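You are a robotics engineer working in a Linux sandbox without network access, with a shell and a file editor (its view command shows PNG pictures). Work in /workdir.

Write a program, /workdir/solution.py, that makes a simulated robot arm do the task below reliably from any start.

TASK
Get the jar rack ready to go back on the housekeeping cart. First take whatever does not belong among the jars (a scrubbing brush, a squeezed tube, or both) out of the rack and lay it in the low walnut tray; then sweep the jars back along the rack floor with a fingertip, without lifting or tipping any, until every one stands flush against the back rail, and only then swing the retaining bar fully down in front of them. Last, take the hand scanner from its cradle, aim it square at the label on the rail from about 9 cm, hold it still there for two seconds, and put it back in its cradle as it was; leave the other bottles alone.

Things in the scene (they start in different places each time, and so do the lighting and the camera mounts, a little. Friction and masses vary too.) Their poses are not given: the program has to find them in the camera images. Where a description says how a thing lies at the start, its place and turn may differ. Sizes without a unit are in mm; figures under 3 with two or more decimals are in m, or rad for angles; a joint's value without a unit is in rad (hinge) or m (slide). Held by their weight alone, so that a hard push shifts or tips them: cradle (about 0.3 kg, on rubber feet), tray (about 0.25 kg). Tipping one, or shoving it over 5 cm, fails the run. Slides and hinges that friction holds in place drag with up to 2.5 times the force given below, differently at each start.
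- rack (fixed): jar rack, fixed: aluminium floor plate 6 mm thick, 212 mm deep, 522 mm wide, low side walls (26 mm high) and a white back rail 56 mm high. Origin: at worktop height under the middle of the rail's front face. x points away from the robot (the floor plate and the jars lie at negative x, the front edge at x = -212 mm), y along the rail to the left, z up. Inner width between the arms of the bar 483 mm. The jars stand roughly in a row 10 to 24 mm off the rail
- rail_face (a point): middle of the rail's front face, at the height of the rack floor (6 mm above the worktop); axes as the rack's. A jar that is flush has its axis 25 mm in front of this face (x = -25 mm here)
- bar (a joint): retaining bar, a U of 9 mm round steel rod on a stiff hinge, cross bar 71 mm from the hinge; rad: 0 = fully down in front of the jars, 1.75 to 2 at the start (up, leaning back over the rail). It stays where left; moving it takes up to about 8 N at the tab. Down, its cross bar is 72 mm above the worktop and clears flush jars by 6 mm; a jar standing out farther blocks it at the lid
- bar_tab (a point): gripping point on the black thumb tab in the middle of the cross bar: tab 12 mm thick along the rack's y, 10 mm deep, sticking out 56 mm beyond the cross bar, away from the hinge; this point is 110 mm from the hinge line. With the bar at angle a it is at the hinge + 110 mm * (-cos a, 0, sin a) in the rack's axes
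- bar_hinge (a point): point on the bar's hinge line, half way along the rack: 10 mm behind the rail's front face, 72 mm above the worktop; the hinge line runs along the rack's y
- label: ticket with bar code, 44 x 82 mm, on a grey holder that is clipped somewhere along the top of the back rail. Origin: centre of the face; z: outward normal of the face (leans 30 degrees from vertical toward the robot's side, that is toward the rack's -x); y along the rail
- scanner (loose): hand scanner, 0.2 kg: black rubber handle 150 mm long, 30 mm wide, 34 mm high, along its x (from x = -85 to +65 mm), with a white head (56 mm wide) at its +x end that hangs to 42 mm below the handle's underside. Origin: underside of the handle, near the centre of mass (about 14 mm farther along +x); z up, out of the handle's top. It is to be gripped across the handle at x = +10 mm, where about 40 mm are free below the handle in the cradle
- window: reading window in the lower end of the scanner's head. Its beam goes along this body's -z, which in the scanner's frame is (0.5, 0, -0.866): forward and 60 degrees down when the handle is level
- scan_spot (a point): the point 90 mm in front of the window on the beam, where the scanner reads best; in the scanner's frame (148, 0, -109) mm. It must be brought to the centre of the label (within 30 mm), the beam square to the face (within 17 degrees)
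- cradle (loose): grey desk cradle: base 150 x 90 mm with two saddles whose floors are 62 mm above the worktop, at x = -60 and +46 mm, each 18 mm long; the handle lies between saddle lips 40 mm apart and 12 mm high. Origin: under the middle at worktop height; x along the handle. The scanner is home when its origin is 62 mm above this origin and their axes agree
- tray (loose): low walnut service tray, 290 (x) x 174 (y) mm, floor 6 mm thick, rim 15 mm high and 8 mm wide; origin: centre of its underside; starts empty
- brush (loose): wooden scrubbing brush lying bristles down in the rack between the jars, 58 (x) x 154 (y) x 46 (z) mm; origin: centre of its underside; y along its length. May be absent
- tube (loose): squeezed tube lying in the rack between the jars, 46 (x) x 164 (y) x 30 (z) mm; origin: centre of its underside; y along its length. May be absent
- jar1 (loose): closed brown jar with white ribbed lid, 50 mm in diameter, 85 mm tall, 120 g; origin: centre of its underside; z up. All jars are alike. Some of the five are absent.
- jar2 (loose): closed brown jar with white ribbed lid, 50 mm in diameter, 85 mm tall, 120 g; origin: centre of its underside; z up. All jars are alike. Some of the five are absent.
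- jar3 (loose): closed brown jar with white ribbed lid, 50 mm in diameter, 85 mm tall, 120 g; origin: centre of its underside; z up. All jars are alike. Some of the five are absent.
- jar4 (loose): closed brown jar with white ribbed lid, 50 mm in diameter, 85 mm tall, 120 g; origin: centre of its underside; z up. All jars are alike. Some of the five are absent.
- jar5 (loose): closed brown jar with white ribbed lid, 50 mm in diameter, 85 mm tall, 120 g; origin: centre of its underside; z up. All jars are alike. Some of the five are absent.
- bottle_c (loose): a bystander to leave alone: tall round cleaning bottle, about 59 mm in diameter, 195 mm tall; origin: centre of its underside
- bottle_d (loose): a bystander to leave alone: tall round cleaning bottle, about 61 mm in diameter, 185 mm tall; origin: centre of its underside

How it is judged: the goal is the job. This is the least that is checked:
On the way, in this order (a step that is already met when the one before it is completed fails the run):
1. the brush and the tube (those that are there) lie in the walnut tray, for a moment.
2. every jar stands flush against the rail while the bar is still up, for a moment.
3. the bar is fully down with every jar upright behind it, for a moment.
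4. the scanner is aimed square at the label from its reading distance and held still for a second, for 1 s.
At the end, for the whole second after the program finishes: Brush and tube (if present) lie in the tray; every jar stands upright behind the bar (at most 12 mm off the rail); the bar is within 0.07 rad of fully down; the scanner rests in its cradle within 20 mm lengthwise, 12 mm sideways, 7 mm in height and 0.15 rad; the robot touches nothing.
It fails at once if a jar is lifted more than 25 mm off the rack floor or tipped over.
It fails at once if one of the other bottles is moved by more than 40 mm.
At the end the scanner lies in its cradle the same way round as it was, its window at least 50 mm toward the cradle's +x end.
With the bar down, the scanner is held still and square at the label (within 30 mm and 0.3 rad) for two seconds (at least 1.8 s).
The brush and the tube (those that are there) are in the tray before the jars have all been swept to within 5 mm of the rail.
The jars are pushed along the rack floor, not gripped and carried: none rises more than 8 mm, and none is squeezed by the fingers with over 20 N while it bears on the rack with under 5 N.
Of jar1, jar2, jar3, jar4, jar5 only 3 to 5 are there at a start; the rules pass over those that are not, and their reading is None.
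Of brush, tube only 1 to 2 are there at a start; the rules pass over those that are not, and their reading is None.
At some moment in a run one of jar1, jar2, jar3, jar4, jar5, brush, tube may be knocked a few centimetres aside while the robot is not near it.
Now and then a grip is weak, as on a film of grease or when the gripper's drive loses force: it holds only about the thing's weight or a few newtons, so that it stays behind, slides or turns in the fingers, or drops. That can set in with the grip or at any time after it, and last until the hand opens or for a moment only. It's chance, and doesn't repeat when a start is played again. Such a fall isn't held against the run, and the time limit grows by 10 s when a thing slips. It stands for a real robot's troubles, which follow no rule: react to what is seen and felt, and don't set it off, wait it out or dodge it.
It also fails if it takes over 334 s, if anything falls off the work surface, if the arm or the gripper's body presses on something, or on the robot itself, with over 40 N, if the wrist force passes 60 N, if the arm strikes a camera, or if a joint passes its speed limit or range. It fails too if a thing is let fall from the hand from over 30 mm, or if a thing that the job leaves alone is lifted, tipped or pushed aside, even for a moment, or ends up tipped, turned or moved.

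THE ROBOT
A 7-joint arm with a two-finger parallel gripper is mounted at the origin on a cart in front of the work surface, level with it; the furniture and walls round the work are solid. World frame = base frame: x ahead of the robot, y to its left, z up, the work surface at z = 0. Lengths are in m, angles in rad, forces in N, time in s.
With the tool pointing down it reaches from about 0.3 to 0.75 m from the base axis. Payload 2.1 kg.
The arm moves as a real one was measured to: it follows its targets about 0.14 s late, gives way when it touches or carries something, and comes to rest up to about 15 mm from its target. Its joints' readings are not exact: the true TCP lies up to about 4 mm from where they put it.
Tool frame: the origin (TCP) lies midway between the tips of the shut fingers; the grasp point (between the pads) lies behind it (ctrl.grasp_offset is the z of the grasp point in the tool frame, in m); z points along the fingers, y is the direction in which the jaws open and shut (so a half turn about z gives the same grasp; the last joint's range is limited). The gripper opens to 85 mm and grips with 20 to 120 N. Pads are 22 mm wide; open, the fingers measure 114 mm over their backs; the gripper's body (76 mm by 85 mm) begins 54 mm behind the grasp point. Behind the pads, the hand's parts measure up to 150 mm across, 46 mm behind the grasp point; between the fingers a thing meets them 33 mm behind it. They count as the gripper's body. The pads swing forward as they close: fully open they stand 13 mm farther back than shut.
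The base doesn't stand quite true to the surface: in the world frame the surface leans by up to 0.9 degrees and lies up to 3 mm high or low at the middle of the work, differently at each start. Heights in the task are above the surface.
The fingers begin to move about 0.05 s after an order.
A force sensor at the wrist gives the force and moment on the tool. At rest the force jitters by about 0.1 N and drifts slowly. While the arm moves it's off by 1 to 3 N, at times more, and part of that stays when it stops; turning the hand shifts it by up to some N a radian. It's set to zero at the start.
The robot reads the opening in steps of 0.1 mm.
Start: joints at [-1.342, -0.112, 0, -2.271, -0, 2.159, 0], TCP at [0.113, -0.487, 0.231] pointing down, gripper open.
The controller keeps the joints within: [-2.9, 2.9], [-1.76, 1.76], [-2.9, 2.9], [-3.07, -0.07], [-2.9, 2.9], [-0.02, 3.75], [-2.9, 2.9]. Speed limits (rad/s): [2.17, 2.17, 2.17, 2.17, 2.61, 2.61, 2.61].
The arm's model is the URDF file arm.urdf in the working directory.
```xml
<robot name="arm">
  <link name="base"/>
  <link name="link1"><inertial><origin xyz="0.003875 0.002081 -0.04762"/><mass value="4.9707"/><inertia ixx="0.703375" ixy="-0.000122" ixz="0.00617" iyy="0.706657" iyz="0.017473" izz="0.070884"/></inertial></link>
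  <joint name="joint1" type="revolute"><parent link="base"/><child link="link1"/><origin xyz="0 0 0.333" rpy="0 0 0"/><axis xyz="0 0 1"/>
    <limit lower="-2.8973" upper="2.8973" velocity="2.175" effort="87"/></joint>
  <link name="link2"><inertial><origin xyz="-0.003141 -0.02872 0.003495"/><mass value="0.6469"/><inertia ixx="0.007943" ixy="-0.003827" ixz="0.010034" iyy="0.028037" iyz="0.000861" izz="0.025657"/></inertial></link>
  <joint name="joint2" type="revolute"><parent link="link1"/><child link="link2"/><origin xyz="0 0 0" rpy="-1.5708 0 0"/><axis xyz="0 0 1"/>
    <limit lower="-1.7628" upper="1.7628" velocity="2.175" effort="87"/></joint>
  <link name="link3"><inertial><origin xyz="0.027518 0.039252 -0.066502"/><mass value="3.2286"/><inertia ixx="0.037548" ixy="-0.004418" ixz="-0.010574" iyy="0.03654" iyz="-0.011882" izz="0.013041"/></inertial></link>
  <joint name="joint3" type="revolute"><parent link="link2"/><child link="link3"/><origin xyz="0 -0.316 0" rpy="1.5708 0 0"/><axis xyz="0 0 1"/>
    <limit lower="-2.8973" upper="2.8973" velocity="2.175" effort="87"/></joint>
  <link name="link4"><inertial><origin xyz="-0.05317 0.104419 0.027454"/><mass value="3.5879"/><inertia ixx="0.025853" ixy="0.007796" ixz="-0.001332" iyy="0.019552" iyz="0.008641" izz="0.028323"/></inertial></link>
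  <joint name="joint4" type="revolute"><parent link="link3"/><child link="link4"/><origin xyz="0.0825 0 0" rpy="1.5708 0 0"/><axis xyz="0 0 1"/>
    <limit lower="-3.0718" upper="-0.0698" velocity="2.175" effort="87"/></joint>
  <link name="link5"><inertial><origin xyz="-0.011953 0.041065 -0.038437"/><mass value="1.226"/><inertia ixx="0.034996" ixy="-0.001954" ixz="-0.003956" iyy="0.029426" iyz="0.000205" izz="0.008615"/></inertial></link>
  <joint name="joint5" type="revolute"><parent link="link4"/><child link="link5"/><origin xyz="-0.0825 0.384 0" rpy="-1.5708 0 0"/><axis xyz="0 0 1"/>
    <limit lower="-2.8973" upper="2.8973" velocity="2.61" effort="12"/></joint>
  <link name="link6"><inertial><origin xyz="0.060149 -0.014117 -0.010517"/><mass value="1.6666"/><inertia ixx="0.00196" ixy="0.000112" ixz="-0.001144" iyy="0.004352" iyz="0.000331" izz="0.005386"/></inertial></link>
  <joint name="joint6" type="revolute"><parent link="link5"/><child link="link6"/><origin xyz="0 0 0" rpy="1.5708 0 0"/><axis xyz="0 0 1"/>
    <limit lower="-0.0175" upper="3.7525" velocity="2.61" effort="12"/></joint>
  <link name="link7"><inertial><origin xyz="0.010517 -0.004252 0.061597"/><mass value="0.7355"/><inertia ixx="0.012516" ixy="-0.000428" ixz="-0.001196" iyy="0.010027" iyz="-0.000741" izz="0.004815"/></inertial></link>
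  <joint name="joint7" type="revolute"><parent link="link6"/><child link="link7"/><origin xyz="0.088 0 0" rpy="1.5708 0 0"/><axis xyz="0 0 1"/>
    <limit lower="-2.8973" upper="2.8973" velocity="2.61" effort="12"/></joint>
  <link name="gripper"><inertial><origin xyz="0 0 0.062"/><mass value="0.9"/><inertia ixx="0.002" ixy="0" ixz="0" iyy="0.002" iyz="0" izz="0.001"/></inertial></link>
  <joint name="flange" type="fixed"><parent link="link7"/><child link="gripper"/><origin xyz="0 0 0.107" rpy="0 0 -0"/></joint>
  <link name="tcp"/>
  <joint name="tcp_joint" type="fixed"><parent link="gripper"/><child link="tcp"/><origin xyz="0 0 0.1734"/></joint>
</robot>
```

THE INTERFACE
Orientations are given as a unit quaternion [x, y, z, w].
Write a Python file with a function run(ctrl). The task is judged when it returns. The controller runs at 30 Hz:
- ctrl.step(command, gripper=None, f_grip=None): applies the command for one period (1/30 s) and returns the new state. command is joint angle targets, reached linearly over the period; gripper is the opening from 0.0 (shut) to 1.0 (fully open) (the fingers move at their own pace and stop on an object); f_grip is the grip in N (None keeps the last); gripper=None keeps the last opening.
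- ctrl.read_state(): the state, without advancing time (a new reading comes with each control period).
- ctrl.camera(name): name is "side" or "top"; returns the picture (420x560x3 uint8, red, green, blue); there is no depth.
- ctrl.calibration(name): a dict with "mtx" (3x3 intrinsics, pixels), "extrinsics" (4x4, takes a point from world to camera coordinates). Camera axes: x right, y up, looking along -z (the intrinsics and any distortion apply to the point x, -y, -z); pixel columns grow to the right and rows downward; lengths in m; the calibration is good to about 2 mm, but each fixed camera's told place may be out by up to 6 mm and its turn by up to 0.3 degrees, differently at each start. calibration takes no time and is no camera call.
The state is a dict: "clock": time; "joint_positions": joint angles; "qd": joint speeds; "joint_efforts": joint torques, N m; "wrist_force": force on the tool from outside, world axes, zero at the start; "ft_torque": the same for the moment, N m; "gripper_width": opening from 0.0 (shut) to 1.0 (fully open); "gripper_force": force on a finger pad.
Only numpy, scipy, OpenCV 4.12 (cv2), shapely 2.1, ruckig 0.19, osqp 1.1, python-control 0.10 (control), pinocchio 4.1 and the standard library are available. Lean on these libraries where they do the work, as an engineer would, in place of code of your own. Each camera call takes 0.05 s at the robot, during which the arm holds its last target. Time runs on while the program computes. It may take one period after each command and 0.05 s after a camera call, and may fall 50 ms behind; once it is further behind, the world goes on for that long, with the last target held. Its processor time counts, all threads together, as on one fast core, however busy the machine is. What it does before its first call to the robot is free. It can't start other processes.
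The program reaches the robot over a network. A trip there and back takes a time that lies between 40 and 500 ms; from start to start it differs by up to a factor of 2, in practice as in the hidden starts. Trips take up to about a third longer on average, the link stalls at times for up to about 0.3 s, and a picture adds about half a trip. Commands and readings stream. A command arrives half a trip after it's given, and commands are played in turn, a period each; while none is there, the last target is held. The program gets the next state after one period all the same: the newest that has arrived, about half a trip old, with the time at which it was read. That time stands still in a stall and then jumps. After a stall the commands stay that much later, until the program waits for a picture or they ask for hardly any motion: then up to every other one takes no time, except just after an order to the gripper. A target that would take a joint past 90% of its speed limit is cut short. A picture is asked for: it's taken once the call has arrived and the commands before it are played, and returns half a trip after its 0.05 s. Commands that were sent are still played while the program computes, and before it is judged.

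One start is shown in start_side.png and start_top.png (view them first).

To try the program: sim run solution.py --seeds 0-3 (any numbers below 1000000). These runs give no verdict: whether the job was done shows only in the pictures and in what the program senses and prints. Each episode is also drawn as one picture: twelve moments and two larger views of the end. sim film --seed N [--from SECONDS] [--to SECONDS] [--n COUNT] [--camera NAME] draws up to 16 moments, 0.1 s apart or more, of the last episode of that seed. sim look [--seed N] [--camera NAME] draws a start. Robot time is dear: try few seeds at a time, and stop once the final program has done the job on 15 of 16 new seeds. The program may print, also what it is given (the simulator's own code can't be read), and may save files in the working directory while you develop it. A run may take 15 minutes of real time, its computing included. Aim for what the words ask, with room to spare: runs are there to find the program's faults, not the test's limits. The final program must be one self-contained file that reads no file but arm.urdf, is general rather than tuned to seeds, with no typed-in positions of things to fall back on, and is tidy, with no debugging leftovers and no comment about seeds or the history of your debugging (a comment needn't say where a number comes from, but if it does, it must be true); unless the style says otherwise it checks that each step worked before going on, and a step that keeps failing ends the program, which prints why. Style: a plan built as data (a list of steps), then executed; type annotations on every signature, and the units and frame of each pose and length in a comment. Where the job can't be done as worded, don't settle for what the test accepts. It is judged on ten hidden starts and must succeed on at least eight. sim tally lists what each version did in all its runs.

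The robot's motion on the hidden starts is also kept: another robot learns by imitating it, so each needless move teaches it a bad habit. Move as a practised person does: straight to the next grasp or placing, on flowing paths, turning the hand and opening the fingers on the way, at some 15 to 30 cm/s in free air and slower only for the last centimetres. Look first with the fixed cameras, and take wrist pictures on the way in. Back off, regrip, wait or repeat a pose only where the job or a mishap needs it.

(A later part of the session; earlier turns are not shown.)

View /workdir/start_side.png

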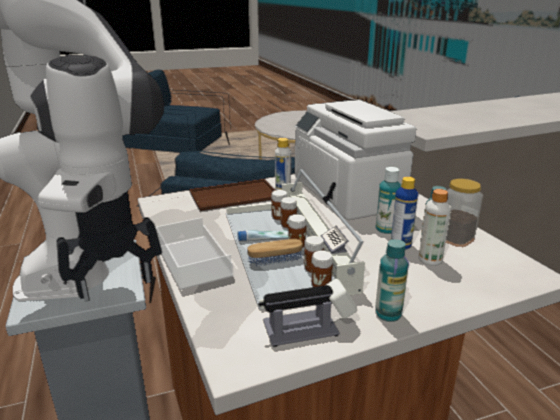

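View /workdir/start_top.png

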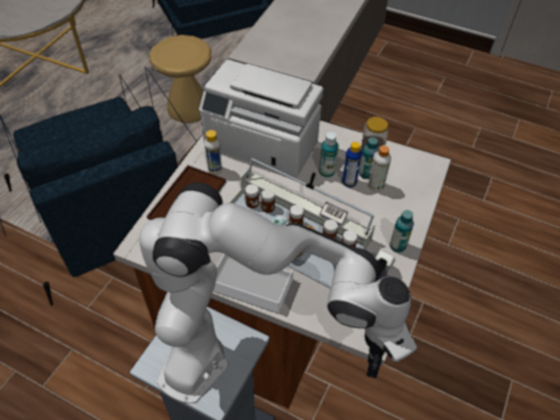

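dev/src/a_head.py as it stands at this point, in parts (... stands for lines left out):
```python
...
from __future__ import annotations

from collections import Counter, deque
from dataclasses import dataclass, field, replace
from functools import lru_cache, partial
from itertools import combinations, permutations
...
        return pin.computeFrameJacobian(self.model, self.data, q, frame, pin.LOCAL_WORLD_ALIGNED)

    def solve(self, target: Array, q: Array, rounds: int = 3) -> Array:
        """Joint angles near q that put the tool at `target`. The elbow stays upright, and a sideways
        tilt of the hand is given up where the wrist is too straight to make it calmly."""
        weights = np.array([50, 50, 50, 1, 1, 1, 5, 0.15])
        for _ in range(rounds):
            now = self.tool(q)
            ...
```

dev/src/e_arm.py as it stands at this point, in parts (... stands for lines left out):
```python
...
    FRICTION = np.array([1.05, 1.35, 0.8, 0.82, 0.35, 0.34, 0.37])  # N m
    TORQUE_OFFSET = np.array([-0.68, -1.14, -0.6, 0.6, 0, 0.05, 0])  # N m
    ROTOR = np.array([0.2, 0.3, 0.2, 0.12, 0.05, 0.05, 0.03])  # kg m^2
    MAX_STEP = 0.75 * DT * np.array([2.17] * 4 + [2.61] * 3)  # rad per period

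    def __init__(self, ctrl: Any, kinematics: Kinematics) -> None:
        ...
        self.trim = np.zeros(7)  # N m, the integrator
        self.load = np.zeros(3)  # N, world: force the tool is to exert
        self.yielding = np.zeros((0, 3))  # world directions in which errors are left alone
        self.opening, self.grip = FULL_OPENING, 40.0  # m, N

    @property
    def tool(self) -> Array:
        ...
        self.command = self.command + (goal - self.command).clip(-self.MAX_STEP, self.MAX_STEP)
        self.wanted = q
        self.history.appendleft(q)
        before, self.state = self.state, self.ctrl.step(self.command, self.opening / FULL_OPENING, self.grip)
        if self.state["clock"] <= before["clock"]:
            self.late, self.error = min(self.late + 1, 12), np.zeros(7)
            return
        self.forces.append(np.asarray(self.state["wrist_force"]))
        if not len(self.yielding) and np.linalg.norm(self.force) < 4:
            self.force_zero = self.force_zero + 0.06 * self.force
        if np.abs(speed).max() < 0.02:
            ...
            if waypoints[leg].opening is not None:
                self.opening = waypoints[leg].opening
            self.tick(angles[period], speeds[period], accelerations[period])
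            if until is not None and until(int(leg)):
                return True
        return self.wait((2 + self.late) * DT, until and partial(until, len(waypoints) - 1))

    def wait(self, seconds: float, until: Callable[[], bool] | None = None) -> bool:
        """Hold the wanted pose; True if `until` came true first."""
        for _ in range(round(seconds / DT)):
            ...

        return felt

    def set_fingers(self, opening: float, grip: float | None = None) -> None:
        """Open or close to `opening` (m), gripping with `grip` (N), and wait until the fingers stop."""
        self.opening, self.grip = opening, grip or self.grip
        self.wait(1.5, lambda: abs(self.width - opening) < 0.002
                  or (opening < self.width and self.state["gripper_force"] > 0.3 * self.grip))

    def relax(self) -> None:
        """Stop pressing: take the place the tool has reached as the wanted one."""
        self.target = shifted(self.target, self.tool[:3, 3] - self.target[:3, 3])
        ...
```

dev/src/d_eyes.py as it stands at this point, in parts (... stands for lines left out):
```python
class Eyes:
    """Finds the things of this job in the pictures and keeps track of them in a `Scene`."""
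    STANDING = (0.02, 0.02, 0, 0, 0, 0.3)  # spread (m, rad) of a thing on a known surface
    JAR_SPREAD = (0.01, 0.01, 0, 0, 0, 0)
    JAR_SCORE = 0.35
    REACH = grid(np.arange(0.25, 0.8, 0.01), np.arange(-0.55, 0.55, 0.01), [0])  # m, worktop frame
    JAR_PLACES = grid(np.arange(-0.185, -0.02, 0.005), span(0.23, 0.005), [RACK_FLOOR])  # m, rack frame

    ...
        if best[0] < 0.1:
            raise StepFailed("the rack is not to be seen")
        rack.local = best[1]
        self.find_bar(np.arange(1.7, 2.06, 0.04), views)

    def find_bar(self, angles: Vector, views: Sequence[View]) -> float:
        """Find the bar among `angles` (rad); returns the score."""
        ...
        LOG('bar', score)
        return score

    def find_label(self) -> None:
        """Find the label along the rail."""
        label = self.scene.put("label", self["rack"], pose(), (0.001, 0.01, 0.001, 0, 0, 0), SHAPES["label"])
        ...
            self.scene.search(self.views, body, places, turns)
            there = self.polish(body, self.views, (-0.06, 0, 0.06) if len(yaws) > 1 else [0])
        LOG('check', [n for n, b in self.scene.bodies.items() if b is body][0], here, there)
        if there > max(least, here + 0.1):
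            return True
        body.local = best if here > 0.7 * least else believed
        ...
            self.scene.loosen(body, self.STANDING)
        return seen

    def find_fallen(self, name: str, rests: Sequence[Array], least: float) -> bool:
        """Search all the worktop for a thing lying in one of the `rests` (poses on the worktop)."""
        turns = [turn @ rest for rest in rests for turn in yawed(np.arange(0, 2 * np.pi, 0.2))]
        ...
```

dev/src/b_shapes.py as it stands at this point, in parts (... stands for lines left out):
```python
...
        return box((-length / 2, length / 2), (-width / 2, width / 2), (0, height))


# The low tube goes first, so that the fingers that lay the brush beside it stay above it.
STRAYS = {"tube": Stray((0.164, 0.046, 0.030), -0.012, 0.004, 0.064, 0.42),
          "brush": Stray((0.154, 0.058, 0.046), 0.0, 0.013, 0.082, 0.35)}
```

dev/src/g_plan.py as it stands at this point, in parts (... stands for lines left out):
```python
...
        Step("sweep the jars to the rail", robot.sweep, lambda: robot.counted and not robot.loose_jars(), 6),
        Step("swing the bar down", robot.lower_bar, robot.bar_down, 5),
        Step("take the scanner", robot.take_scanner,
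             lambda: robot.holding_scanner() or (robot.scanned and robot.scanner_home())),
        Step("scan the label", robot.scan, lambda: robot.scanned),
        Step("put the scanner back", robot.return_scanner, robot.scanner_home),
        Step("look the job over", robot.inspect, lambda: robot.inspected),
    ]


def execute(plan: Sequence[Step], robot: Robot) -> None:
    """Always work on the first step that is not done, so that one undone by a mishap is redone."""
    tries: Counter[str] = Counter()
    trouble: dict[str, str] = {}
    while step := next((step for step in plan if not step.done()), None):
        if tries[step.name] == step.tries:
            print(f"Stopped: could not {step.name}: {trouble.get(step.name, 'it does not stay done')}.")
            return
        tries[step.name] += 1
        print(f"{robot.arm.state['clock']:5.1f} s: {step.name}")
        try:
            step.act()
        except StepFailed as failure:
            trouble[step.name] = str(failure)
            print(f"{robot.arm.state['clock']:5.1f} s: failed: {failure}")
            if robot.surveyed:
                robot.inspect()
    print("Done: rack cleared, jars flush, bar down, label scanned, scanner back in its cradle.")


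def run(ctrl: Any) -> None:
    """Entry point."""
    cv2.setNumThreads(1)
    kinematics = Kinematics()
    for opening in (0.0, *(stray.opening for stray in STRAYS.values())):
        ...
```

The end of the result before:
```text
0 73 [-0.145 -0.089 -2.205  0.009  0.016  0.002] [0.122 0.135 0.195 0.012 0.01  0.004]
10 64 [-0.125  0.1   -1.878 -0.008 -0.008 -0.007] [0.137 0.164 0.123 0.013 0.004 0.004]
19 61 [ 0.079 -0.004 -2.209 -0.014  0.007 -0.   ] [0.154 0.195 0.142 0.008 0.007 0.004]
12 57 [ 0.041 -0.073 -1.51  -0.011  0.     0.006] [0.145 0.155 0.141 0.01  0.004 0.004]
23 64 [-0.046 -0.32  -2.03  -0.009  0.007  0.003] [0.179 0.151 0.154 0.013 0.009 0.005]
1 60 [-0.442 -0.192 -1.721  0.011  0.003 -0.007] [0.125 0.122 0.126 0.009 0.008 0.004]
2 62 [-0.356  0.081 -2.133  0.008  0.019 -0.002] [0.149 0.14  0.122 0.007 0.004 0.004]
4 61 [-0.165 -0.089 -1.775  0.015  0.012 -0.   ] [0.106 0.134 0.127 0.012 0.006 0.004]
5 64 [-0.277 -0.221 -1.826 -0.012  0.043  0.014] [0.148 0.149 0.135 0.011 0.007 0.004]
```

```bash
cd /workdir/dev; python - <<'E'
from ed import edit
edit('a_head.py',('''The elbow stays upright, and a sideways
        tilt of the hand is given up where the wrist is too straight to make it calmly."""
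        weights = np.array([50, 50, 50, 1, 1, 1, 5, 0.15])''','''Joints 3 and 5 twist as little as they
        can: a sideways tilt of the hand is given up where the arm could not make it calmly."""
        weights = np.array([50, 50, 50, 1, 1, 1, 0.15, 0.12])'''),
('''def ramp(''','''def nearest_turn(angle: float, to: float, period: float) -> float:
    """The angle (rad) closest to `to` that differs from `angle` by whole periods."""
    return angle + period * round((to - angle) / period)


def ramp('''))
edit('e_arm.py',
('''            if until is not None and until(int(leg)):
                return True
''','''            if until is not None and until(int(leg)):
                if np.linalg.norm(self.force) < 4:
                    self.brake(angles[period:], poses[period - 1:])
                return True
'''),
('''    def wait(''','''    def brake(self, angles: Array, poses: Array) -> None:
        """Come smoothly to rest along the rest of a path (rad and world poses, one per period)."""
        self.load, periods = np.zeros(3), np.arange(len(angles))
        for progress in np.cumsum(np.linspace(0.9, 0, 9)):
            q = np.array([np.interp(progress, periods, joint) for joint in angles.T])
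            self.tick(q, (q - self.wanted) / DT)
        self.target = shifted(poses[0], self.kinematics.tool(self.wanted)[:3, 3] - poses[0][:3, 3])
        self.target[:3, :3] = poses[min(4, len(poses) - 1), :3, :3]
        self.wait((2 + self.late) * DT)

    def wait('''),
('''        self.target = shifted(poses[0], self.kinematics.tool(self.wanted)[:3, 3] - poses[0][:3, 3])
        self.target[:3, :3] = poses[min(4, len(poses) - 1), :3, :3]
''','''        self.target = self.kinematics.tool(self.wanted)
'''),
("self.brake(angles[period:], poses[period - 1:])","self.brake(angles[period:])"),
("angles: Array, poses: Array) -> None:","angles: Array) -> None:"),("(rad and world poses, one per period)","(joint angles in rad, one row per period)"),
("        self.opening, self.grip = FULL_OPENING, 40.0  # m, N\n","        self.opening = FULL_OPENING  # m\n        self.squeezes: deque[float] = deque([0.0], maxlen=6)  # N, the latest readings of a pad\n"),
("self.opening / FULL_OPENING, self.grip)","self.opening / FULL_OPENING, self.GRIP)"),
("    MAX_STEP =","    GRIP = 24.0  # N: ample for these things, and harmless if one turns against the finger links\n    MAX_STEP ="),
('''        if not len(self.yielding) and''','''        self.squeezes.append(self.state["gripper_force"])
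        if not len(self.yielding) and'''),
("    def set_fingers(","    def relax(",'''    def set_fingers(self, opening: float) -> None:
        """Open or close to `opening` (m), and wait until the fingers are there or grip something."""
        self.opening = opening
        self.wait(1.2, lambda: abs(self.width - opening) < 0.002 or (opening < self.width and not self.slack))

'''),
("    def tick(",'''    @property
    def empty(self) -> bool:
        """The fingers are shut on nothing."""
        return self.width < 0.005

    @property
    def slack(self) -> bool:
        """The pads have hardly been pressing in the latest readings."""
        return max(self.squeezes) < 0.35 * self.GRIP

    def tick('''),
)
edit('d_eyes.py',
("if there > max(least, here + 0.1):","if there > max(0.85 * least, here + 0.1):"),
("    def find_fallen(",None,'''    def check_scanner(self) -> bool:
        """Find the scanner in or on its cradle; False if it is not there."""
        scanner = self.scene.put("scanner", self["cradle"], pose(), self.TUMBLED, SHAPES["scanner"])
        places = grid(span(0.04, 0.004), span(0.012, 0.004), (SADDLE_HEIGHT, SADDLE_HEIGHT + 0.012))
        home = self.scene.scores(self.views, scanner, np.array([(0, 0, SADDLE_HEIGHT)]), [pose()]).max()
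        best = self.scene.search(self.views, scanner, places, [pose(yaw=yaw, pitch=pitch) for yaw in span(0.2, 0.1)
                                                               for pitch in span(0.2, 0.1)])
        LOG('scanner', home, best)
        if home > best - 0.1:
            scanner.local = pose((0, 0, SADDLE_HEIGHT))
            self.scene.loosen(scanner, (0.005, 0.002, 0.001, 0.01, 0.02, 0.02))
        if best < 0.33:
            scanner.parts = ()
            return False
        self.refine(scanner, self["cradle"])
        return True

    def check_held_scanner(self, pivot: Array) -> None:
        """Measure how the scanner sits in the hand, in case it has slid, or turned about `pivot`
        (m, tool frame); and where the empty cradle stands."""
        scanner, cradle = self["scanner"], self["cradle"]
        believed = scanner.local
        turns = [pose(pivot, pitch=pitch) @ pose(-pivot) @ believed for pitch in span(1.0, 0.08)]
        here = self.scene.scores(self.views, scanner, np.zeros((1, 3)), [believed]).max()
        there = self.scene.search(self.views, scanner, grid(span(0.02, 0.004), [0], span(0.024, 0.004)), turns)
        if there < here + 0.1:
            scanner.local = believed
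        self.scene.loosen(scanner, (0.003, 0, 0.003, 0, 0.05, 0))
        self.scene.loosen(cradle, (0.003, 0.003, 0, 0, 0, 0.02))
        self.refine(scanner, cradle)
        LOG('in hand', here, there, scanner.local[:3, 3], pin.log3(believed[:3, :3].T @ scanner.local[:3, :3]))

    def find_fallen(self, name: str, rests: Sequence[Array], least: float) -> bool:
        """Search all the worktop for a thing lying in one of the `rests` (poses on a level surface)."""
        turns = [turn @ rest for rest in rests for turn in yawed(np.arange(0, 2 * np.pi, 0.2))]
        if not self.locate(name, self.worktop, self.REACH + (0, 0, RACK_FLOOR), turns, least):
            return False
        self.scene.loosen(self[name], self.TUMBLED)
        self.scene.fit(self.views, [self[name]], (4, 3, 2, 1.5))
        return True


'''),
("    JAR_SPREAD =","    TUMBLED = (0.01, 0.01, 0.01, 0.05, 0.2, 0.2)  # of a thing that may lie on something\n    JAR_SPREAD ="))
edit('b_shapes.py',('''

# The low tube''','''
    def resting(self, roll: float) -> Array:
        """Its pose on a level surface, rolled about its length by a whole number of quarter turns (rad)."""
        turn = pose(roll=roll) @ pose((0, 0, -self.size[2] / 2))
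        return shifted(turn, -UP * apply(turn, self.corners)[:, 2].min())


# The low tube'''))
E
cat > src/f_skills.py <<'E'
# -------------------------------------------------------------------------------------- skills

CRUISE = 0.15  # m, world: TCP height at which the hand, and a stray in it, pass over the jars
PUSH_LEAN, PUSH_HEIGHT = 0.45, 0.012  # rad; m, of the TCP above the rack floor: too low to tip a jar
FINGERTIP = (0.008, 0.0, 0.0)  # m, tool frame: where the shut fingers bear on a jar
# The tab has to turn between the pads as the bar swings, so only its end is pinched, by their tips.
TAB_PINCH, PAD_PINCH = (-0.115, 0.0, 0.0), (0.0, 0.0, -0.010)  # m, bar frame; m, tool frame
HANDLE_GRIP = (0.016, 0.0, 0.022)  # m, scanner frame: over its centre of mass, clear of the finger links
FLUSH, BEFORE_BAR = 0.004, 0.03  # m, gap to the rail: most for a flush jar, least for one outside the bar


class Robot:
    """The skills of the job. Each acts, feels and looks, and so keeps the scene up to date; the
    tests of what is done read that scene."""

    def __init__(self, ctrl: Any, kinematics: Kinematics) -> None:
        self.arm, self.eyes = Arm(ctrl, kinematics), Eyes(ctrl, kinematics)
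        self.scene = self.eyes.scene
        self.grasp_point = np.array([0, 0, ctrl.grasp_offset])  # m, tool frame
        self.way_out: list[Waypoint] = []  # leads the hand clear; the next move begins with it
        self.strays: list[str] = []
        self.lost: set[str] = set()
        self.swept: set[Body] = set()
        self.surveyed = self.counted = self.scanned = self.inspected = False

    # Moves that the skills share

    def go(self, waypoints: Sequence[Waypoint], until: Callable[[int], bool] | None = None) -> bool:
        """Leave the last place and move on through `waypoints` without a stop; see `Arm.move`."""
        lead, self.way_out, self.inspected = self.way_out, [], False
        return self.arm.move([*lead, *waypoints], until and (lambda leg: until(leg - len(lead))))

    def leave_upward(self, aside: Vector = (0, 0, 0)) -> None:
        """Plan to leave up to the cruising height, drifting by `aside` (m, world)."""
        here = self.arm.target
        self.way_out = [Waypoint(shifted(here, UP * max(CRUISE - here[2, 3], 0) + aside), FAST, 0.055)]

    def let_go(self, opening: float) -> None:
        """Stop pressing, open to `opening` (m) and plan to leave upward."""
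        self.arm.relax()
        self.arm.set_fingers(opening)
        self.leave_upward()

    def take(self, grasp: Array, opening: float) -> None:
        """Come down to the tool pose `grasp` (world), the fingers at `opening` (m), and grip."""
        arm = self.arm
        path = [Waypoint(shifted(grasp, UP * max(CRUISE - grasp[2, 3], 0.08)), FAST, 0.06, opening),
                Waypoint(shifted(grasp, UP * 0.03), NEAR), Waypoint(grasp, SLOW)]
        if self.go(path, arm.feeler(1, 8.0, UP)):
            arm.relax()
            if arm.tool[2, 3] > grasp[2, 3] + 0.006:
                self.leave_upward()
                raise StepFailed("a finger landed on something")
        arm.set_fingers(0)
        if arm.slack and not arm.empty:
            arm.set_fingers(opening)
            arm.set_fingers(0)
        if arm.empty or arm.slack:
            self.let_go(opening)
            raise StepFailed("the fingers found no hold")

    def hold(self, body: Body, centre: Vector) -> None:
        """Enter a long thing as held: the pads have squared it and centred the point `centre` (m, its frame)."""
        held = inverse(self.arm.tool) @ body.world
        roll, pitch, yaw = pin.rpy.matrixToRpy(held[:3, :3])
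        held = pose(apply(held, centre) * (1, 0, 1), nearest_turn(0, yaw, np.pi), pitch, nearest_turn(0, roll, np.pi / 2))
        self.scene.attach(body, self.eyes["hand"], self.eyes["hand"].world @ held @ pose(-np.array(centre)), np.zeros(6))

    def set_down(self, lay: Array, height: float, blend: float) -> None:
        """Carry what is held at `height` (m, world) to over the tool pose `lay` (world), and lower it
        until it is felt to rest, or has left the fingers. `blend` (m) rounds the way down."""
        arm = self.arm
        path = [Waypoint(shifted(lay, UP * (height - lay[2, 3])), FAST, blend), Waypoint(shifted(lay, UP * 0.02), NEAR),
                Waypoint(shifted(lay, UP * 0.005), SLOW), Waypoint(shifted(lay, UP * -0.015), GENTLE)]
        landed, blocked = arm.feeler(2, 4.0, UP), arm.feeler(0, 14.0)

        def rests(leg: int) -> bool:
            if leg >= 2:
                arm.yielding = UP[None]
            return (landed(leg) and arm.tool[2, 3] < lay[2, 3] + 0.006) or blocked(leg) or arm.empty

        self.go(path, rests)
        LOG('laid', (inverse(lay) @ arm.tool)[:3, 3], arm.force, arm.width)

    def look_for(self, name: str, rests: Sequence[Array], least: float) -> None:
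        """Take the arm out of the cameras' way, over the tray, and search for a fallen thing (see
        `Eyes.find_fallen`)."""
        tray = self.eyes["tray"].world
        self.go([Waypoint(hand_pose(tray[:3, 3] + UP * 0.2, heading(tray)))])
        self.eyes.capture()
        self.eyes.refine(*self.eyes.check_jars(self.eyes.jars))
        if not self.eyes.find_fallen(name, rests, least):
            raise StepFailed(f"the {name} is nowhere to be seen")
        self.lost.discard(name)

    def clearance(self, tool: Array, opening: float, jars: Iterable[Body]) -> float:
        """Room (m, at most 0.03) between the jars and the hand at `tool` (world) and `opening` (m)."""
        room = 0.03
        for jar in jars:
            points = apply(inverse(jar.world) @ tool, hand_cloud(opening))
            gaps = np.maximum(np.hypot(points[:, 0], points[:, 1]) - JAR_RADIUS, points[:, 2] - JAR_HEIGHT)
            room = min(room, gaps.min())
        return room

    # Looking

    def survey(self) -> None:
        """Find everything with both cameras."""
        self.eyes.survey()
        self.strays = [name for name in STRAYS if self.eyes[name].parts]
        if not self.strays:
            raise StepFailed("neither brush nor tube is to be seen")
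        self.surveyed = True

    def take_stock(self) -> None:
        """Look for the strays and jars again. Once the strays are in the tray, the arm is beside the
        rack and both cameras see all of it: then the jars are counted and the label is found."""
        eyes = self.eyes
        eyes.capture()
        seen = {name: eyes.check_stray(name) for name in self.strays if name not in self.lost}
        self.lost |= {name for name in seen if seen[name] is False}
        if not self.counted and all(map(self.in_tray, self.strays)):
            eyes.find_jars()
            eyes.find_label()
            self.counted = len(eyes.jars) >= 3 and bool(eyes["label"].parts)
            others = [*eyes.jars, eyes["label"], eyes["cradle"], eyes["scanner"]]
        else:
            others = eyes.check_jars(eyes.jars)
        eyes.refine(eyes["rack"], *others, *(eyes[name] for name in seen if seen[name]))

    def inspect(self) -> None:
        """Take the hand clear and look everything over."""
        eyes = self.eyes
        if self.way_out:
            self.go([])
        if self.holding_scanner():
            eyes.capture()
            eyes.check_held_scanner(self.grasp_point)
            return
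        self.take_stock()
        if self.bar_down():
            if eyes["scanner"].parent is eyes["cradle"] and not eyes.check_scanner():
                self.lost.add("scanner")
        else:
            eyes.check_bar()
        self.inspected = True

    # Brush and tube

    def footprint(self, name: str, world: Array) -> Polygon:
        """Outline (m, tray frame) of a stray at the pose `world`."""
        return MultiPoint(apply(inverse(self.eyes["tray"].world) @ world, STRAYS[name].corners)[:, :2]).convex_hull

    @staticmethod
    def tray_outline(inset: float) -> Polygon:
        """The tray's outline (m, tray frame), drawn in by `inset` (m)."""
        half_x, half_y = TRAY_SIZE[0] / 2 - inset, TRAY_SIZE[1] / 2 - inset
        return MultiPoint(grid((-half_x, half_x), (-half_y, half_y))).convex_hull

    def in_tray(self, name: str) -> bool:
        """The stray lies within the tray's rim, or there is no such thing here."""
        if name not in self.strays:
            return True
        return name not in self.lost and self.tray_outline(0).contains(self.footprint(name, self.eyes[name].world))

    def stray_grasp(self, name: str) -> Array:
        """Tool pose (world) across a stray, as near its best place as the jars beside it allow."""
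        stray, world = STRAYS[name], self.eyes[name].world
        options = []
        for offset in span(0.04, 0.005):
            tip = apply(world, (stray.grip_x + offset, 0, stray.size[2] / 2)) + UP * (stray.tip_height - stray.size[2] / 2)
            grasp = hand_pose(tip, nearest_turn(heading(world), np.arctan2(tip[1], tip[0]) / 2, np.pi))
            options.append((min(self.clearance(grasp, stray.opening, self.eyes.jars), 0.009) - 0.1 * abs(offset), grasp))
        return max(options, key=lambda option: option[0])[1]

    def tray_slot(self, name: str) -> Array:
        """Pose (world) in which to lay the held stray: lengthwise in the tray, with room all round."""
        stray, tray = STRAYS[name], self.eyes["tray"].world
        others = [other for other in self.strays if other != name]
        if all(map(self.in_tray, others)):
            places = grid(span(0.04, 0.02), span(0.04, 0.005))  # m, tray frame
            taken = [self.footprint(other, self.eyes[other].world) for other in others]
        else:
            toward_rack = np.sign(apply(inverse(tray), self.eyes["rack"].world[:3, 3])[1])
            places, taken = np.array([(0, toward_rack * (0.064 - stray.size[1] / 2))]), []
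        roll, _, yaw = pin.rpy.matrixToRpy(pose(roll=np.pi)[:3, :3] @ self.eyes[name].local[:3, :3])
        slots = [tray @ pose((*place, TRAY_FLOOR), yaw) @ stray.resting(roll) for place in places]
        rim = self.tray_outline(TRAY_RIM).exterior

        def merit(slot: Array) -> float:
            outline = self.footprint(name, slot)
            room = [outline.distance(other) - 0.008 - 20 * outline.intersection(other).area for other in taken]
            return min(*room, rim.distance(outline), 0.04) - 0.02 * np.linalg.norm(outline.centroid.coords[0])

        return max(slots, key=merit)

    def stow(self, name: str) -> None:
        """Take the brush or the tube and lay it in the tray."""
        arm, eyes, stray, body = self.arm, self.eyes, STRAYS[name], self.eyes[name]
        if name in self.lost:
            rolls = np.pi / 2 * np.arange(4 if name == "brush" else 1)
            self.look_for(name, [stray.resting(roll) for roll in rolls], 0.8 * stray.least_score)
            return
        self.take(self.stray_grasp(name), stray.opening)
        origin, release = body.world, min(arm.width + 0.016, FULL_OPENING)
        self.hold(body, (0, 0, stray.size[2] / 2))
        slot = self.tray_slot(name)
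        lay = slot @ inverse(body.local)
        self.scene.attach(body, eyes.worktop, origin, eyes.STANDING)
        # Drawn back as it rises, it passes in front of the jars rather than over them.
        self.leave_upward(eyes["rack"].world[:3, 0] * (0 if self.counted else -0.045))
        self.set_down(lay, CRUISE, 0.1)
        if arm.empty:
            self.let_go(stray.opening)
            raise StepFailed(f"the {name} slipped from the fingers")
        if np.linalg.norm(arm.tool[:2, 3] - lay[:2, 3]) > 0.03:
            arm.relax()
            self.leave_upward(UP * 0.05)
            self.set_down(lay, CRUISE + 0.05, 0.1)
        self.let_go(release)
        self.scene.attach(body, eyes["tray"], slot, eyes.STANDING)
        self.take_stock()

    # Jars

    @staticmethod
    def gap(jar: Body) -> float:
        """Distance (m) between a jar and the rail."""
        return -jar.local[0, 3] - JAR_RADIUS

    def loose_jars(self) -> list[Body]:
        """The jars that have not been felt against the rail, or have left it since."""
        limit = BEFORE_BAR if self.bar_down() else FLUSH
        return [jar for jar in self.eyes.jars if jar not in self.swept or self.gap(jar) > limit]

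    def pushing(self, tip: Vector, direction: Array) -> Array:
        """Tool pose (world) with the fingertip at `tip` (m), facing `direction` (both x, y in the rack frame)."""
        rack = self.eyes["rack"].world
        yaw = heading(rack) + np.arctan2(direction[1], direction[0])
        tool = hand_pose(apply(rack, (*tip, RACK_FLOOR + PUSH_HEIGHT)), yaw, PUSH_LEAN)
        return shifted(tool, -(tool[:3, :3] @ FINGERTIP) * (1, 1, 0))

    def push_line(self, jar: Body) -> tuple[Array, Array, Array]:
        """Where the fingertip meets a jar, where it is when the jar meets the rail (m, rack frame),
        and the direction between: straight back, unless another jar or the bar's arm is in the way."""
        start = jar.local[:2, 3]
        ahead = np.array([other.local[1, 3] for other in self.eyes.jars if other.local[0, 3] > start[0]] + [np.inf])
        lanes = start[1] + span(0.06, 0.002)
        free = lanes[(np.abs(lanes[:, None] - ahead).min(1) > 2 * JAR_RADIUS) & (np.abs(lanes) < 0.214)]
        aside = free[np.abs(free - start[1]).argmin()] - start[1] if len(free) else 0.0
        angle = np.clip(np.arctan2(aside, max(self.gap(jar), 0.01)), -0.6, 0.6)
        direction = np.array([np.cos(angle), np.sin(angle)])
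        meet = start - JAR_RADIUS * direction
        return meet, meet + direction * max(self.gap(jar), 0) / direction[0], direction

    def next_jar(self) -> Body:
        """The first jar in the shortest order in which the hand brushes none that is still to be pushed."""
        here = apply(inverse(self.eyes["rack"].world), self.arm.target[:3, 3])[1]
        jars, crowding = self.loose_jars(), Counter()
        for jar, other in permutations(jars, 2):
            if abs(jar.local[1, 3] - other.local[1, 3]) < 0.11:
                meet, home, direction = self.push_line(jar)
                room = min(self.clearance(self.pushing(tip, direction), 0.0, [other]) for tip in (meet, home))
                crowding[jar, other] = max(0.005 - room, 0)

        def cost(order: Sequence[Body]) -> float:
            travel = np.abs(np.diff([here, *(jar.local[1, 3] for jar in order), 0])).sum()
            return travel + 100 * sum(crowding[pair] for pair in combinations(order, 2))

        return min(permutations(jars), key=cost)[0]

    def push(self, jar: Body) -> None:
        """Push one jar back with the fingertip until the rail is felt."""
        arm, rack = self.arm, self.eyes["rack"].world
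        meet, home, direction = self.push_line(jar)
        behind = meet - 0.022 * direction
        tip = apply(inverse(rack) @ arm.target, FINGERTIP)
        if self.way_out or tip[2] > 0.05:
            above = shifted(self.pushing(behind - (0.03, 0), direction), UP * (CRUISE - 0.035))
            path = [Waypoint(above, FAST, 0.06, 0.0), Waypoint(self.pushing(behind, direction), NEAR, 0.015)]
        else:
            low, high = sorted((tip[1], behind[1]))
            lane = min([behind[0], *(other.local[0, 3] - JAR_RADIUS - 0.02 for other in self.eyes.jars
                                     if low - 0.045 < other.local[1, 3] < high + 0.045)])
            path = [Waypoint(self.pushing((lane, y), direction), FAST, 0.022) for y in (tip[1], behind[1])]
        path += [Waypoint(self.pushing(meet - 0.005 * direction, direction), NEAR),
                 Waypoint(self.pushing(home - 0.004 * direction, direction), SLOW),
                 Waypoint(self.pushing(home + 0.03 * direction, direction), GENTLE)]
        forward = rack[:3, :2] @ direction
        bumped, stopped = arm.feeler(1, 10.0), arm.feeler(len(path) - 2, 4.5, -forward)

        def felt(leg: int) -> bool:
            if leg >= len(path) - 2:
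                arm.yielding = forward[None]
            return stopped(leg) or bumped(leg)

        met = self.go(path, felt)
        beyond = (apply(inverse(rack) @ arm.tool, FINGERTIP)[:2] - home) @ direction
        LOG('push', self.gap(jar), jar.local[1, 3], met, beyond, arm.force)
        arm.relax()
        if not met or abs(beyond) > 0.007:
            self.leave_jars()
            raise StepFailed("the rail was not felt behind the jar where it should be")
        jar.local = pose((-JAR_RADIUS, home[1] + JAR_RADIUS * direction[1], RACK_FLOOR))
        self.swept.add(jar)

    def leave_jars(self) -> None:
        """Plan to leave the jars backward and up."""
        here, rack = self.arm.target, self.eyes["rack"].world
        self.way_out = [Waypoint(shifted(here, rack[:3, :3] @ (-0.03, 0, 0.015)), FAST, 0.03),
                        Waypoint(shifted(here, rack[:3, :3] @ (-0.035, 0, CRUISE - 0.02)), FAST, 0.07)]

    def sweep(self) -> None:
        """Push the jars home one after the other, with a glance at the rest after each."""
        if not self.counted:
            raise StepFailed("the label and at least three jars are not to be seen")
        if self.bar_angle() < 1.3:
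            self.grip_tab()
            self.swing_bar(1.75)
        for _ in self.loose_jars():
            self.push(self.next_jar())
            if not self.loose_jars():
                break
            self.eyes.capture(["side"])
            self.eyes.refine(*self.eyes.check_jars(jar for jar in self.eyes.jars if jar not in self.swept))
        self.leave_jars()

    # Bar

    def bar_angle(self) -> float:
        """The bar's angle (rad)."""
        bar = self.eyes["bar"].local
        return float(np.arctan2(bar[0, 2], bar[0, 0]))

    def bar_down(self) -> bool:
        """The bar has been felt at its stop."""
        return self.bar_angle() == 0

    def tab_grasp(self, angle: float) -> Array:
        """Tool pose (world) that holds the tab with the bar at `angle` (rad)."""
        rack = self.eyes["rack"].world
        tool = hand_pose(apply(rack @ pose(HINGE, pitch=angle), TAB_PINCH), heading(rack), 0.55 - 0.075 * angle)
        return tool @ pose(-np.array(PAD_PINCH))

    def grip_tab(self) -> None:
        """Take hold of the bar's tab: from the front if it stands up, else from above."""
        arm, grasp = self.arm, self.tab_grasp(self.bar_angle())
        approach = np.array((-0.06, 0, -0.025) if self.bar_angle() > 1.3 else (0, 0, -0.06))  # m, tool frame
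        path = [Waypoint(grasp @ pose(approach), FAST, 0.05, 0.045), Waypoint(grasp @ pose(approach / 5), NEAR),
                Waypoint(grasp, SLOW)]
        if self.go(path, arm.feeler(1, 10.0)):
            arm.relax()
            self.way_out = path[:1]
            raise StepFailed("a finger struck something on the way to the tab")
        arm.set_fingers(0)
        if arm.empty:
            self.release_tab()
            raise StepFailed("the fingers missed the tab")

    def release_tab(self) -> None:
        """Open the fingers and plan to leave the tab backward and up."""
        self.let_go(0.04)
        back = self.arm.target @ pose((0, 0, -0.05))
        self.way_out = [Waypoint(shifted(back, UP * max(CRUISE - back[2, 3], 0)), FAST, 0.06)]

    def swing_bar(self, goal: float) -> None:
        """Swing the gripped bar to `goal` (rad), or to its stop if that is 0, and let go."""
        arm, hinge, start = self.arm, self.eyes["rack"].world @ pose(HINGE), self.bar_angle()
        sense = 1 if goal else -1
        end = min(goal - 0.08 * sense, start - 0.01) if sense < 0 else goal - 0.08
        angles = np.linspace(start, end, 2 + int(abs(end - start) / 0.15))[1:]
        path = [Waypoint(self.tab_grasp(angle), 0.13 if abs(angle - end) > 0.2 else SLOW) for angle in angles]
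        path.append(Waypoint(self.tab_grasp(goal or -0.35), GENTLE))
        drag = 0.0  # N
        track: deque[tuple[float, float]] = deque(maxlen=5)  # time (s), angle (rad)

        def still() -> bool:
            return len(track) == track.maxlen and abs(track[-1][1] - track[0][1]) < 0.008

        def held_up(leg: int) -> bool:
            """Lends the arm most of the force the stiff hinge takes; true once the bar will not budge."""
            nonlocal drag
            x, _, z = apply(inverse(hinge) @ arm.tool, PAD_PINCH)
            angle = np.arctan2(z, -x)
            tangent = sense * hinge[:3, :3] @ (np.sin(angle), 0, np.cos(angle))
            resistance = -arm.force @ tangent
            if leg < len(path) - 1 or resistance < drag or angle > 0.06:
                drag += 0.25 * (np.clip(resistance, 0, 22) - drag)
            arm.load = 0.8 * drag * tangent
            if not track or arm.state["clock"] > track[-1][0]:
                track.append((arm.state["clock"], angle))
            firm = resistance > (max(drag + 5, 12) if angle < 0.06 else 26)
            return (firm and still()) or arm.empty or np.linalg.norm(arm.force) > 38

        arm.yielding = np.eye(3)
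        arm.move(path, held_up)
        reached, slipped = track[-1][1], arm.empty or not (goal or still())
        LOG('bar', slipped, reached, drag, arm.force, arm.width)
        self.release_tab()
        if slipped or abs(reached - goal) > (0.3 if goal else 0.12) or (not goal and reached > 0.04):
            self.eyes["bar"].local = pose(HINGE, pitch=max(reached, 0.1))
            raise StepFailed("the tab slipped in the fingers" if slipped or reached < 0 else "the bar is blocked")
        self.eyes["bar"].local = pose(HINGE, pitch=reached if goal else 0.0)

    def lower_bar(self) -> None:
        """Swing the bar down, provided the jars are seen to be flush still."""
        self.grip_tab()
        self.eyes.capture()
        self.eyes.refine(*self.eyes.check_jars(self.eyes.jars))
        LOG('gaps', np.array([round(self.gap(j) * 1e3, 1) for j in self.eyes.jars]))
        if self.loose_jars():
            self.release_tab()
        else:
            self.swing_bar(0.0)

    # Scanner

    def holding_scanner(self) -> bool:
        """The scanner is in the hand."""
        return self.eyes["scanner"].parent is self.eyes["hand"]

    def home(self) -> Array:
        """The scanner's pose (world) when it lies in its cradle."""
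        return self.eyes["cradle"].world @ pose((0, 0, SADDLE_HEIGHT))

    def scanner_home(self) -> bool:
        """The scanner lies in its cradle."""
        if self.holding_scanner() or "scanner" in self.lost:
            return False
        off = inverse(self.home()) @ self.eyes["scanner"].world
        return bool(np.all(np.abs(off[:3, 3]) < (0.012, 0.008, 0.005)) and np.linalg.norm(pin.log3(off[:3, :3])) < 0.1)

    def take_scanner(self) -> None:
        """Grip the scanner across its handle."""
        scanner = self.eyes["scanner"]
        if "scanner" in self.lost:
            # It rests on its tail and its head, which may have landed on something; or it lies over.
            tail = np.array([-0.08, 0, 0])  # m, scanner frame
            rests = [pose(tail, pitch=pitch) @ pose(-tail) for pitch in (-0.25, -0.45, -0.65)]
            self.look_for("scanner", [*rests, pose((0, 0.017, 0.02), roll=np.pi / 2)], 0.35)
        roll, pitch, yaw = pin.rpy.matrixToRpy(scanner.world[:3, :3])
        if abs(roll) > 0.7:
            raise StepFailed("the scanner lies on its side, and this hand cannot right it")
        grip = pose(apply(scanner.world, HANDLE_GRIP), yaw, np.clip(pitch, -0.5, 0.5), np.pi)
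        self.take(grip @ pose(-self.grasp_point), 0.065)
        if self.arm.width > 0.032:
            self.let_go(0.065)
            raise StepFailed("the fingers are not across the handle's width")
        self.hold(scanner, HANDLE_GRIP)
        here = self.arm.target
        self.way_out = [Waypoint(shifted(here, UP * 0.02), NEAR), Waypoint(shifted(here, UP * 0.11), FAST, 0.06)]

    def check_grip(self) -> None:
        """Fail if the scanner has left the fingers; if it is about to, put it back first."""
        if self.arm.empty:
            self.let_go(0.065)
            self.scene.attach(self.eyes["scanner"], self.eyes["cradle"], self.home(), np.zeros(6))
            raise StepFailed("the scanner slipped from the fingers")

    def scan(self) -> None:
        """Aim the scanner square at the label from its reading distance and hold it still. Pictures
        at the start and at the end of the hold confirm the aim."""
        arm, scanner = self.arm, self.eyes["scanner"]
        aim = self.eyes["label"].world @ pose(pitch=np.pi / 6) @ pose(-np.array(SCAN_SPOT))
        weak = self.go([Waypoint(aim @ inverse(scanner.local))], lambda _: arm.slack)
        began = arm.state["clock"]
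        for seconds in (0.2, 2.2):
            if weak or arm.wait(began + seconds - arm.state["clock"] - (0.4 if seconds > 1 else 0), lambda: arm.slack):
                self.return_scanner()
                raise StepFailed("the grip on the scanner went weak")
            self.eyes.capture()
            self.eyes.check_held_scanner(self.grasp_point)
            miss = inverse(aim) @ arm.tool @ scanner.local
            LOG('aim', apply(miss, SCAN_SPOT) - SCAN_SPOT, pin.log3(miss[:3, :3]))
            if np.linalg.norm(apply(miss, SCAN_SPOT) - SCAN_SPOT) > 0.015 or np.linalg.norm(pin.log3(miss[:3, :3])) > 0.15:
                raise StepFailed("the scanner has shifted in the fingers")
        self.scanned = True

    def return_scanner(self) -> None:
        """Lay the scanner in its cradle."""
        arm, scanner = self.arm, self.eyes["scanner"]
        lay = self.home() @ inverse(scanner.local)
        if not arm.empty:
            over = np.linalg.norm(arm.target[:2, 3] - lay[:2, 3]) < 0.02
            self.set_down(lay, max(arm.target[2, 3], lay[2, 3] + 0.025) if over else lay[2, 3] + 0.11, 0.07)
        slipped = arm.empty
        if not slipped and arm.tool[2, 3] > lay[2, 3] + 0.007:
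            arm.relax()
            self.way_out = [Waypoint(shifted(arm.target, UP * 0.04), NEAR)]
            raise StepFailed("the scanner did not go down between the saddles' lips")
        self.let_go(0.06)
        self.scene.attach(scanner, self.eyes["cradle"], self.home(), np.zeros(6))
        if slipped:
            raise StepFailed("the scanner slipped from the fingers")


E
python - <<'E'
from ed import edit
edit('f_skills.py',("    def check_grip(","    def scan(",""),
("        began = arm.state[\"clock\"]\n        for seconds in (0.2, 2.2):\n            if weak or arm.wait(began + seconds - arm.state[\"clock\"] - (0.4 if seconds > 1 else 0), lambda: arm.slack):",
 "        for seconds in (0.15, 1.7):\n            if weak or arm.wait(seconds, lambda: arm.slack):"),
("        end = min(goal - 0.08 * sense, start - 0.01) if sense < 0 else goal - 0.08\n","        end = goal - 0.08 if goal else min(0.08, start - 0.01)\n"))
edit('d_eyes.py',("        self.find_bar(np.arange(1.7, 2.06, 0.04), views)\n","    def find_label(",'''        bar = scene.put("bar", rack, pose(), self.BAR_SPREAD, SHAPES["bar"])
        scene.search(views, bar, np.array([HINGE]), [pose(pitch=angle) for angle in np.arange(1.7, 2.06, 0.04)])

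    def check_bar(self) -> None:
        """Find the bar's angle again, if a camera shows the tab plainly."""
        bar, turns = self["bar"], [pose(HINGE, pitch=angle) for angle in np.arange(0.02, 2.06, 0.04)]
        scores = np.max([self.scene.scores([view], bar, np.zeros((1, 3)), turns)[:, 0] for view in self.views], axis=0)
        LOG('bar', scores.max(), 0.02 + 0.04 * scores.argmax())
        if scores.max() > 0.3:
            bar.local = turns[scores.argmax()]
            self.scene.loosen(bar, self.BAR_SPREAD)
            self.refine(bar)

'''),("    JAR_SCORE = 0.35\n","    BAR_SPREAD = (0, 0, 0, 0, 0.1, 0)\n    JAR_SCORE = 0.35\n"))
edit('e_arm.py',('''        if self.state["clock"] <= before["clock"]:''','''        if self.state["clock"] > before["clock"] + 0.35:  # a pause for pictures has let the commands catch up
            self.late = 0.0
        if self.state["clock"] <= before["clock"]:'''))
edit('g_plan.py',("def execute(","def run(",'''def execute(plan: Sequence[Step], robot: Robot) -> None:
    """Always work on the first step that is not done, so that one undone by a mishap is redone.
    After a failure the robot looks everything over before it goes on."""
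    tries: Counter[str] = Counter()
    trouble: dict[str, str] = {}
    while step := next((step for step in plan if not step.done()), None):
        if tries[step.name] == step.tries:
            print(f"Stopped: could not {step.name}: {trouble.get(step.name, 'it does not stay done')}.")
            return
        tries[step.name] += 1
        print(f"{robot.arm.state['clock']:5.1f} s: {step.name}")
        try:
            step.act()
        except StepFailed as failure:
            trouble[step.name] = str(failure)
            print(f"{robot.arm.state['clock']:5.1f} s: failed: {failure}")
            if robot.surveyed:
                with suppress(StepFailed):
                    robot.inspect()
    print("Done: rack cleared, jars flush, bar down, label scanned, scanner back in its cradle.")


'''),("robot.scanned and robot.scanner_home())),","robot.scanned and robot.scanner_home()), 6),"),("lambda: robot.scanned),","lambda: robot.scanned, 6),"))
edit('a_head.py',("from dataclasses","from contextlib import suppress\nfrom dataclasses"))
s=open('tail.txt').read().replace("    except Exception: print(traceback.format_exc())","    except BaseException: print(traceback.format_exc()[-900:])"); open('tail.txt','w').write(s)
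E
cat > sm.py <<'E'
import pickle,re,sys
for s in sys.argv[1:]:
    T=' | '.join(pickle.load(open(f'/workdir/dev/data/r{s}.pkl','rb'))['text']).split('|'); f=lambda p:[x.split() for x in T if re.match(r'\s*'+p,x)]
    print(s,'push',[(round(float(x[2])*1e3),round(float(x[4])*1e3)) for x in f('push')],*[' '.join(x) for x in f('gaps|scanner|label')],*[' '.join(x[:4]) for x in f('bar')],'\n    ',*[' '.join(x) for x in f('aim|in hand')])
E
cd ..; dev/go.sh 3,6,7,8 q; python dev/st.py 3 6 7 8; python dev/sm.py 3 6 7 8
```

```text

seed 3: ran (64.37 s, 2.83 s of it while the program computed)
  peaks : {'wrist_N': 20.21, 'joint_speed': 0.62}
Stopped: could not swing the bar down: it does not stay done.
seed 6: ran (45.51 s, 2.02 s of it while the program computed)
  peaks : {'wrist_N': 22.16, 'joint_speed': 0.51}
 42.1 s: failed: the way there is beyond the arm's reach
 42.1 s: failed: the way there is beyond the arm's reach
 42.1 s: failed: the way there is beyond the arm's reach
 42.1 s: failed: the way there is beyond the arm's reach
Stopped: could not swing the bar down: the way there is beyond the arm's reach.
seed 7: ran (79.98 s, 3.09 s of it while the program computed)
  peaks : {'wrist_N': 42.04, 'joint_speed': 0.69}
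 43.3 s: failed: the fingers missed the tab
 46.8 s: failed: the fingers missed the tab
 53.8 s: failed: the rail was not felt behind the jar where it should be
 59.4 s: failed: the tab slipped in the fingers
 65.5 s: failed: the rail was not felt behind the jar where it should be
 71.2 s: failed: the tab slipped in the fingers
 77.0 s: failed: the rail was not felt behind the jar where it should be
Stopped: could not swing the bar down: the tab slipped in the fingers.
seed 8: ran (44.27 s, 1.9 s of it while the program computed)
  peaks : {'wrist_N': 19.03, 'joint_speed': 0.46}
seed 3 drawn, picture: /workdir/pics/film_41_3.png
seed 6 drawn, picture: /workdir/pics/film_41_6.png
seed 7 drawn, picture: /workdir/pics/film_41_7.png
seed 8 drawn, picture: /workdir/pics/film_41_8.png
 41.2 s: failed: the way there is beyond the arm's reach
 41.2 s: failed: the way there is beyond the arm's reach
 41.2 s: failed: the way there is beyond the arm's reach
 41.2 s: failed: the way there is beyond the arm's reach
Stopped: could not swing the bar down: the way there is beyond the arm's reach.
3 vmax 0.29@37 Fmax 25@32 q6 3.52 q4 -2.78 [5s w34-34 g24-24 F6 v0.28] [13s w52-52 g25-26 F7 v0.28] [29s w11-11 g30-35 F25 v0.15] [36s w29-29 g24-25 F5 v0.29] [44s w11-11 g29-30 F17 v0.00] [53s w11-11 g30-31 F18 v0.00] [57s w11-11 g30-31 F17 v0.00] [61s w11-11 g30-31 F17 v0.00] tube[-5. -8.] brush[ 1. 38.] [ 0. -0. 62.]
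6 vmax 0.29@38 Fmax 31@33 q6 3.56 q4 -2.85 [5s w34-35 g24-28 F24 v0.28] [13s w53-53 g25-26 F7 v0.28] [31s w11-11 g29-33 F31 v0.16] [37s w29-29 g24-24 F5 v0.29] tube[  5. -32.] brush[42. 51.] [-19.   0.   3.]
7 vmax 0.30@71 Fmax 48@54 q6 3.49 q4 -2.73 [6s w52-52 g25-26 F6 v0.28] [20s w11-11 g27-34 F33 v0.18] [26s w29-29 g24-24 F6 v0.29] [34s w11-11 g29-30 F17 v0.00] [50s w11-11 g28-31 F18 v0.16] [58s w11-11 g29-39 F42 v0.14] [62s w11-11 g29-29 F9 v0.10] [70s w11-11 g29-38 F41 v0.14] [74s w11-11 g29-30 F9 v0.10] brush[ 5. 11.] [ 0.  0. 62.]
8 vmax 0.32@12 Fmax 27@33 q6 3.50 q4 -2.73 [6s w35-35 g24-26 F20 v0.28] [14s w52-52 g25-28 F13 v0.28] [31s w12-12 g23-34 F27 v0.17] [37s w29-29 g24-24 F6 v0.29] tube[  2. -38.] brush[-18.  39.] [-17.  -0.   4.]
3 push [(197, -1), (126, 0), (2, -1), (-208, 1)] gaps [-0.5 -1.2 0.6 0.4] gaps [ 0.4 -1.5 -0.3 0.5] gaps [ 0.3 -1.4 0.2 0.4] gaps [ 0.4 -1.5 0.1 0.3] gaps [ 0.5 -1.5 0.2 0.6] bar False -0.044 5.571 bar False 0.019 3.877 bar 0.280 0.020 bar False 0.011 3.292 bar 0.576 0.060 bar False 0.009 3.799 bar 0.560 0.060 bar False 0.009 3.444 bar 0.568 0.060 
     aim [ 0.0003 -0.0025 -0.0007] [ 0.0015 -0.0099 0.0003] aim [ 0.0008 -0.0007 0.0008] [ 0.0019 -0.0157 0.0005]
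6 push [(147, -2), (196, -1), (-119, 0), (-1, 0)] gaps [-1.3 -0.6 -1.3 -1.1] bar False -0.045 4.523 
     aim [-0.0009 -0.0033 0.0017] [-0.0042 -0.0094 0.0028] aim [-0.001 -0.0019 0.0025] [-0.0021 -0.0106 0.0023]
7 push [(195, -2), (127, 0), (4, -1), (120, -40), (120, -45), (125, -46)] gaps [-0.8 -0.4 -0.8] gaps [-0.7 -0.2 -0.8] gaps [-0.7 0.1 -1.4] gaps [-0.1 0.3 -1. ] bar False -0.045 4.186 bar False 0.017 4.268 bar 0.470 0.260 bar 0.461 0.260 bar 0.483 0.060 bar False 1.744 4.652 bar 0.848 1.700 bar True 1.161 21.486 bar 0.554 1.220 bar False 1.731 6.063 bar 0.888 1.740 bar True 1.162 21.408 bar 0.562 1.220 bar False 1.730 5.785 bar 0.889 1.740 
     aim [ 0.0001 -0.0032 -0.0009] [-0.0023 -0.0017 0.0024] aim [ 0.0008 -0.0015 0.0004] [-0.0019 -0.0079 0.0026]
8 push [(0, 0), (-183, 1), (-131, 2)] gaps [-1.1 -0.6 -1.7] bar False -0.031 4.187 
     aim [ 0.0004 -0.0034 0.0001] [ 0. -0.0082 -0.001 ] aim [ 0.0014 -0.001 0.0006] [ 0.0001 -0.0105 0.0016]
```

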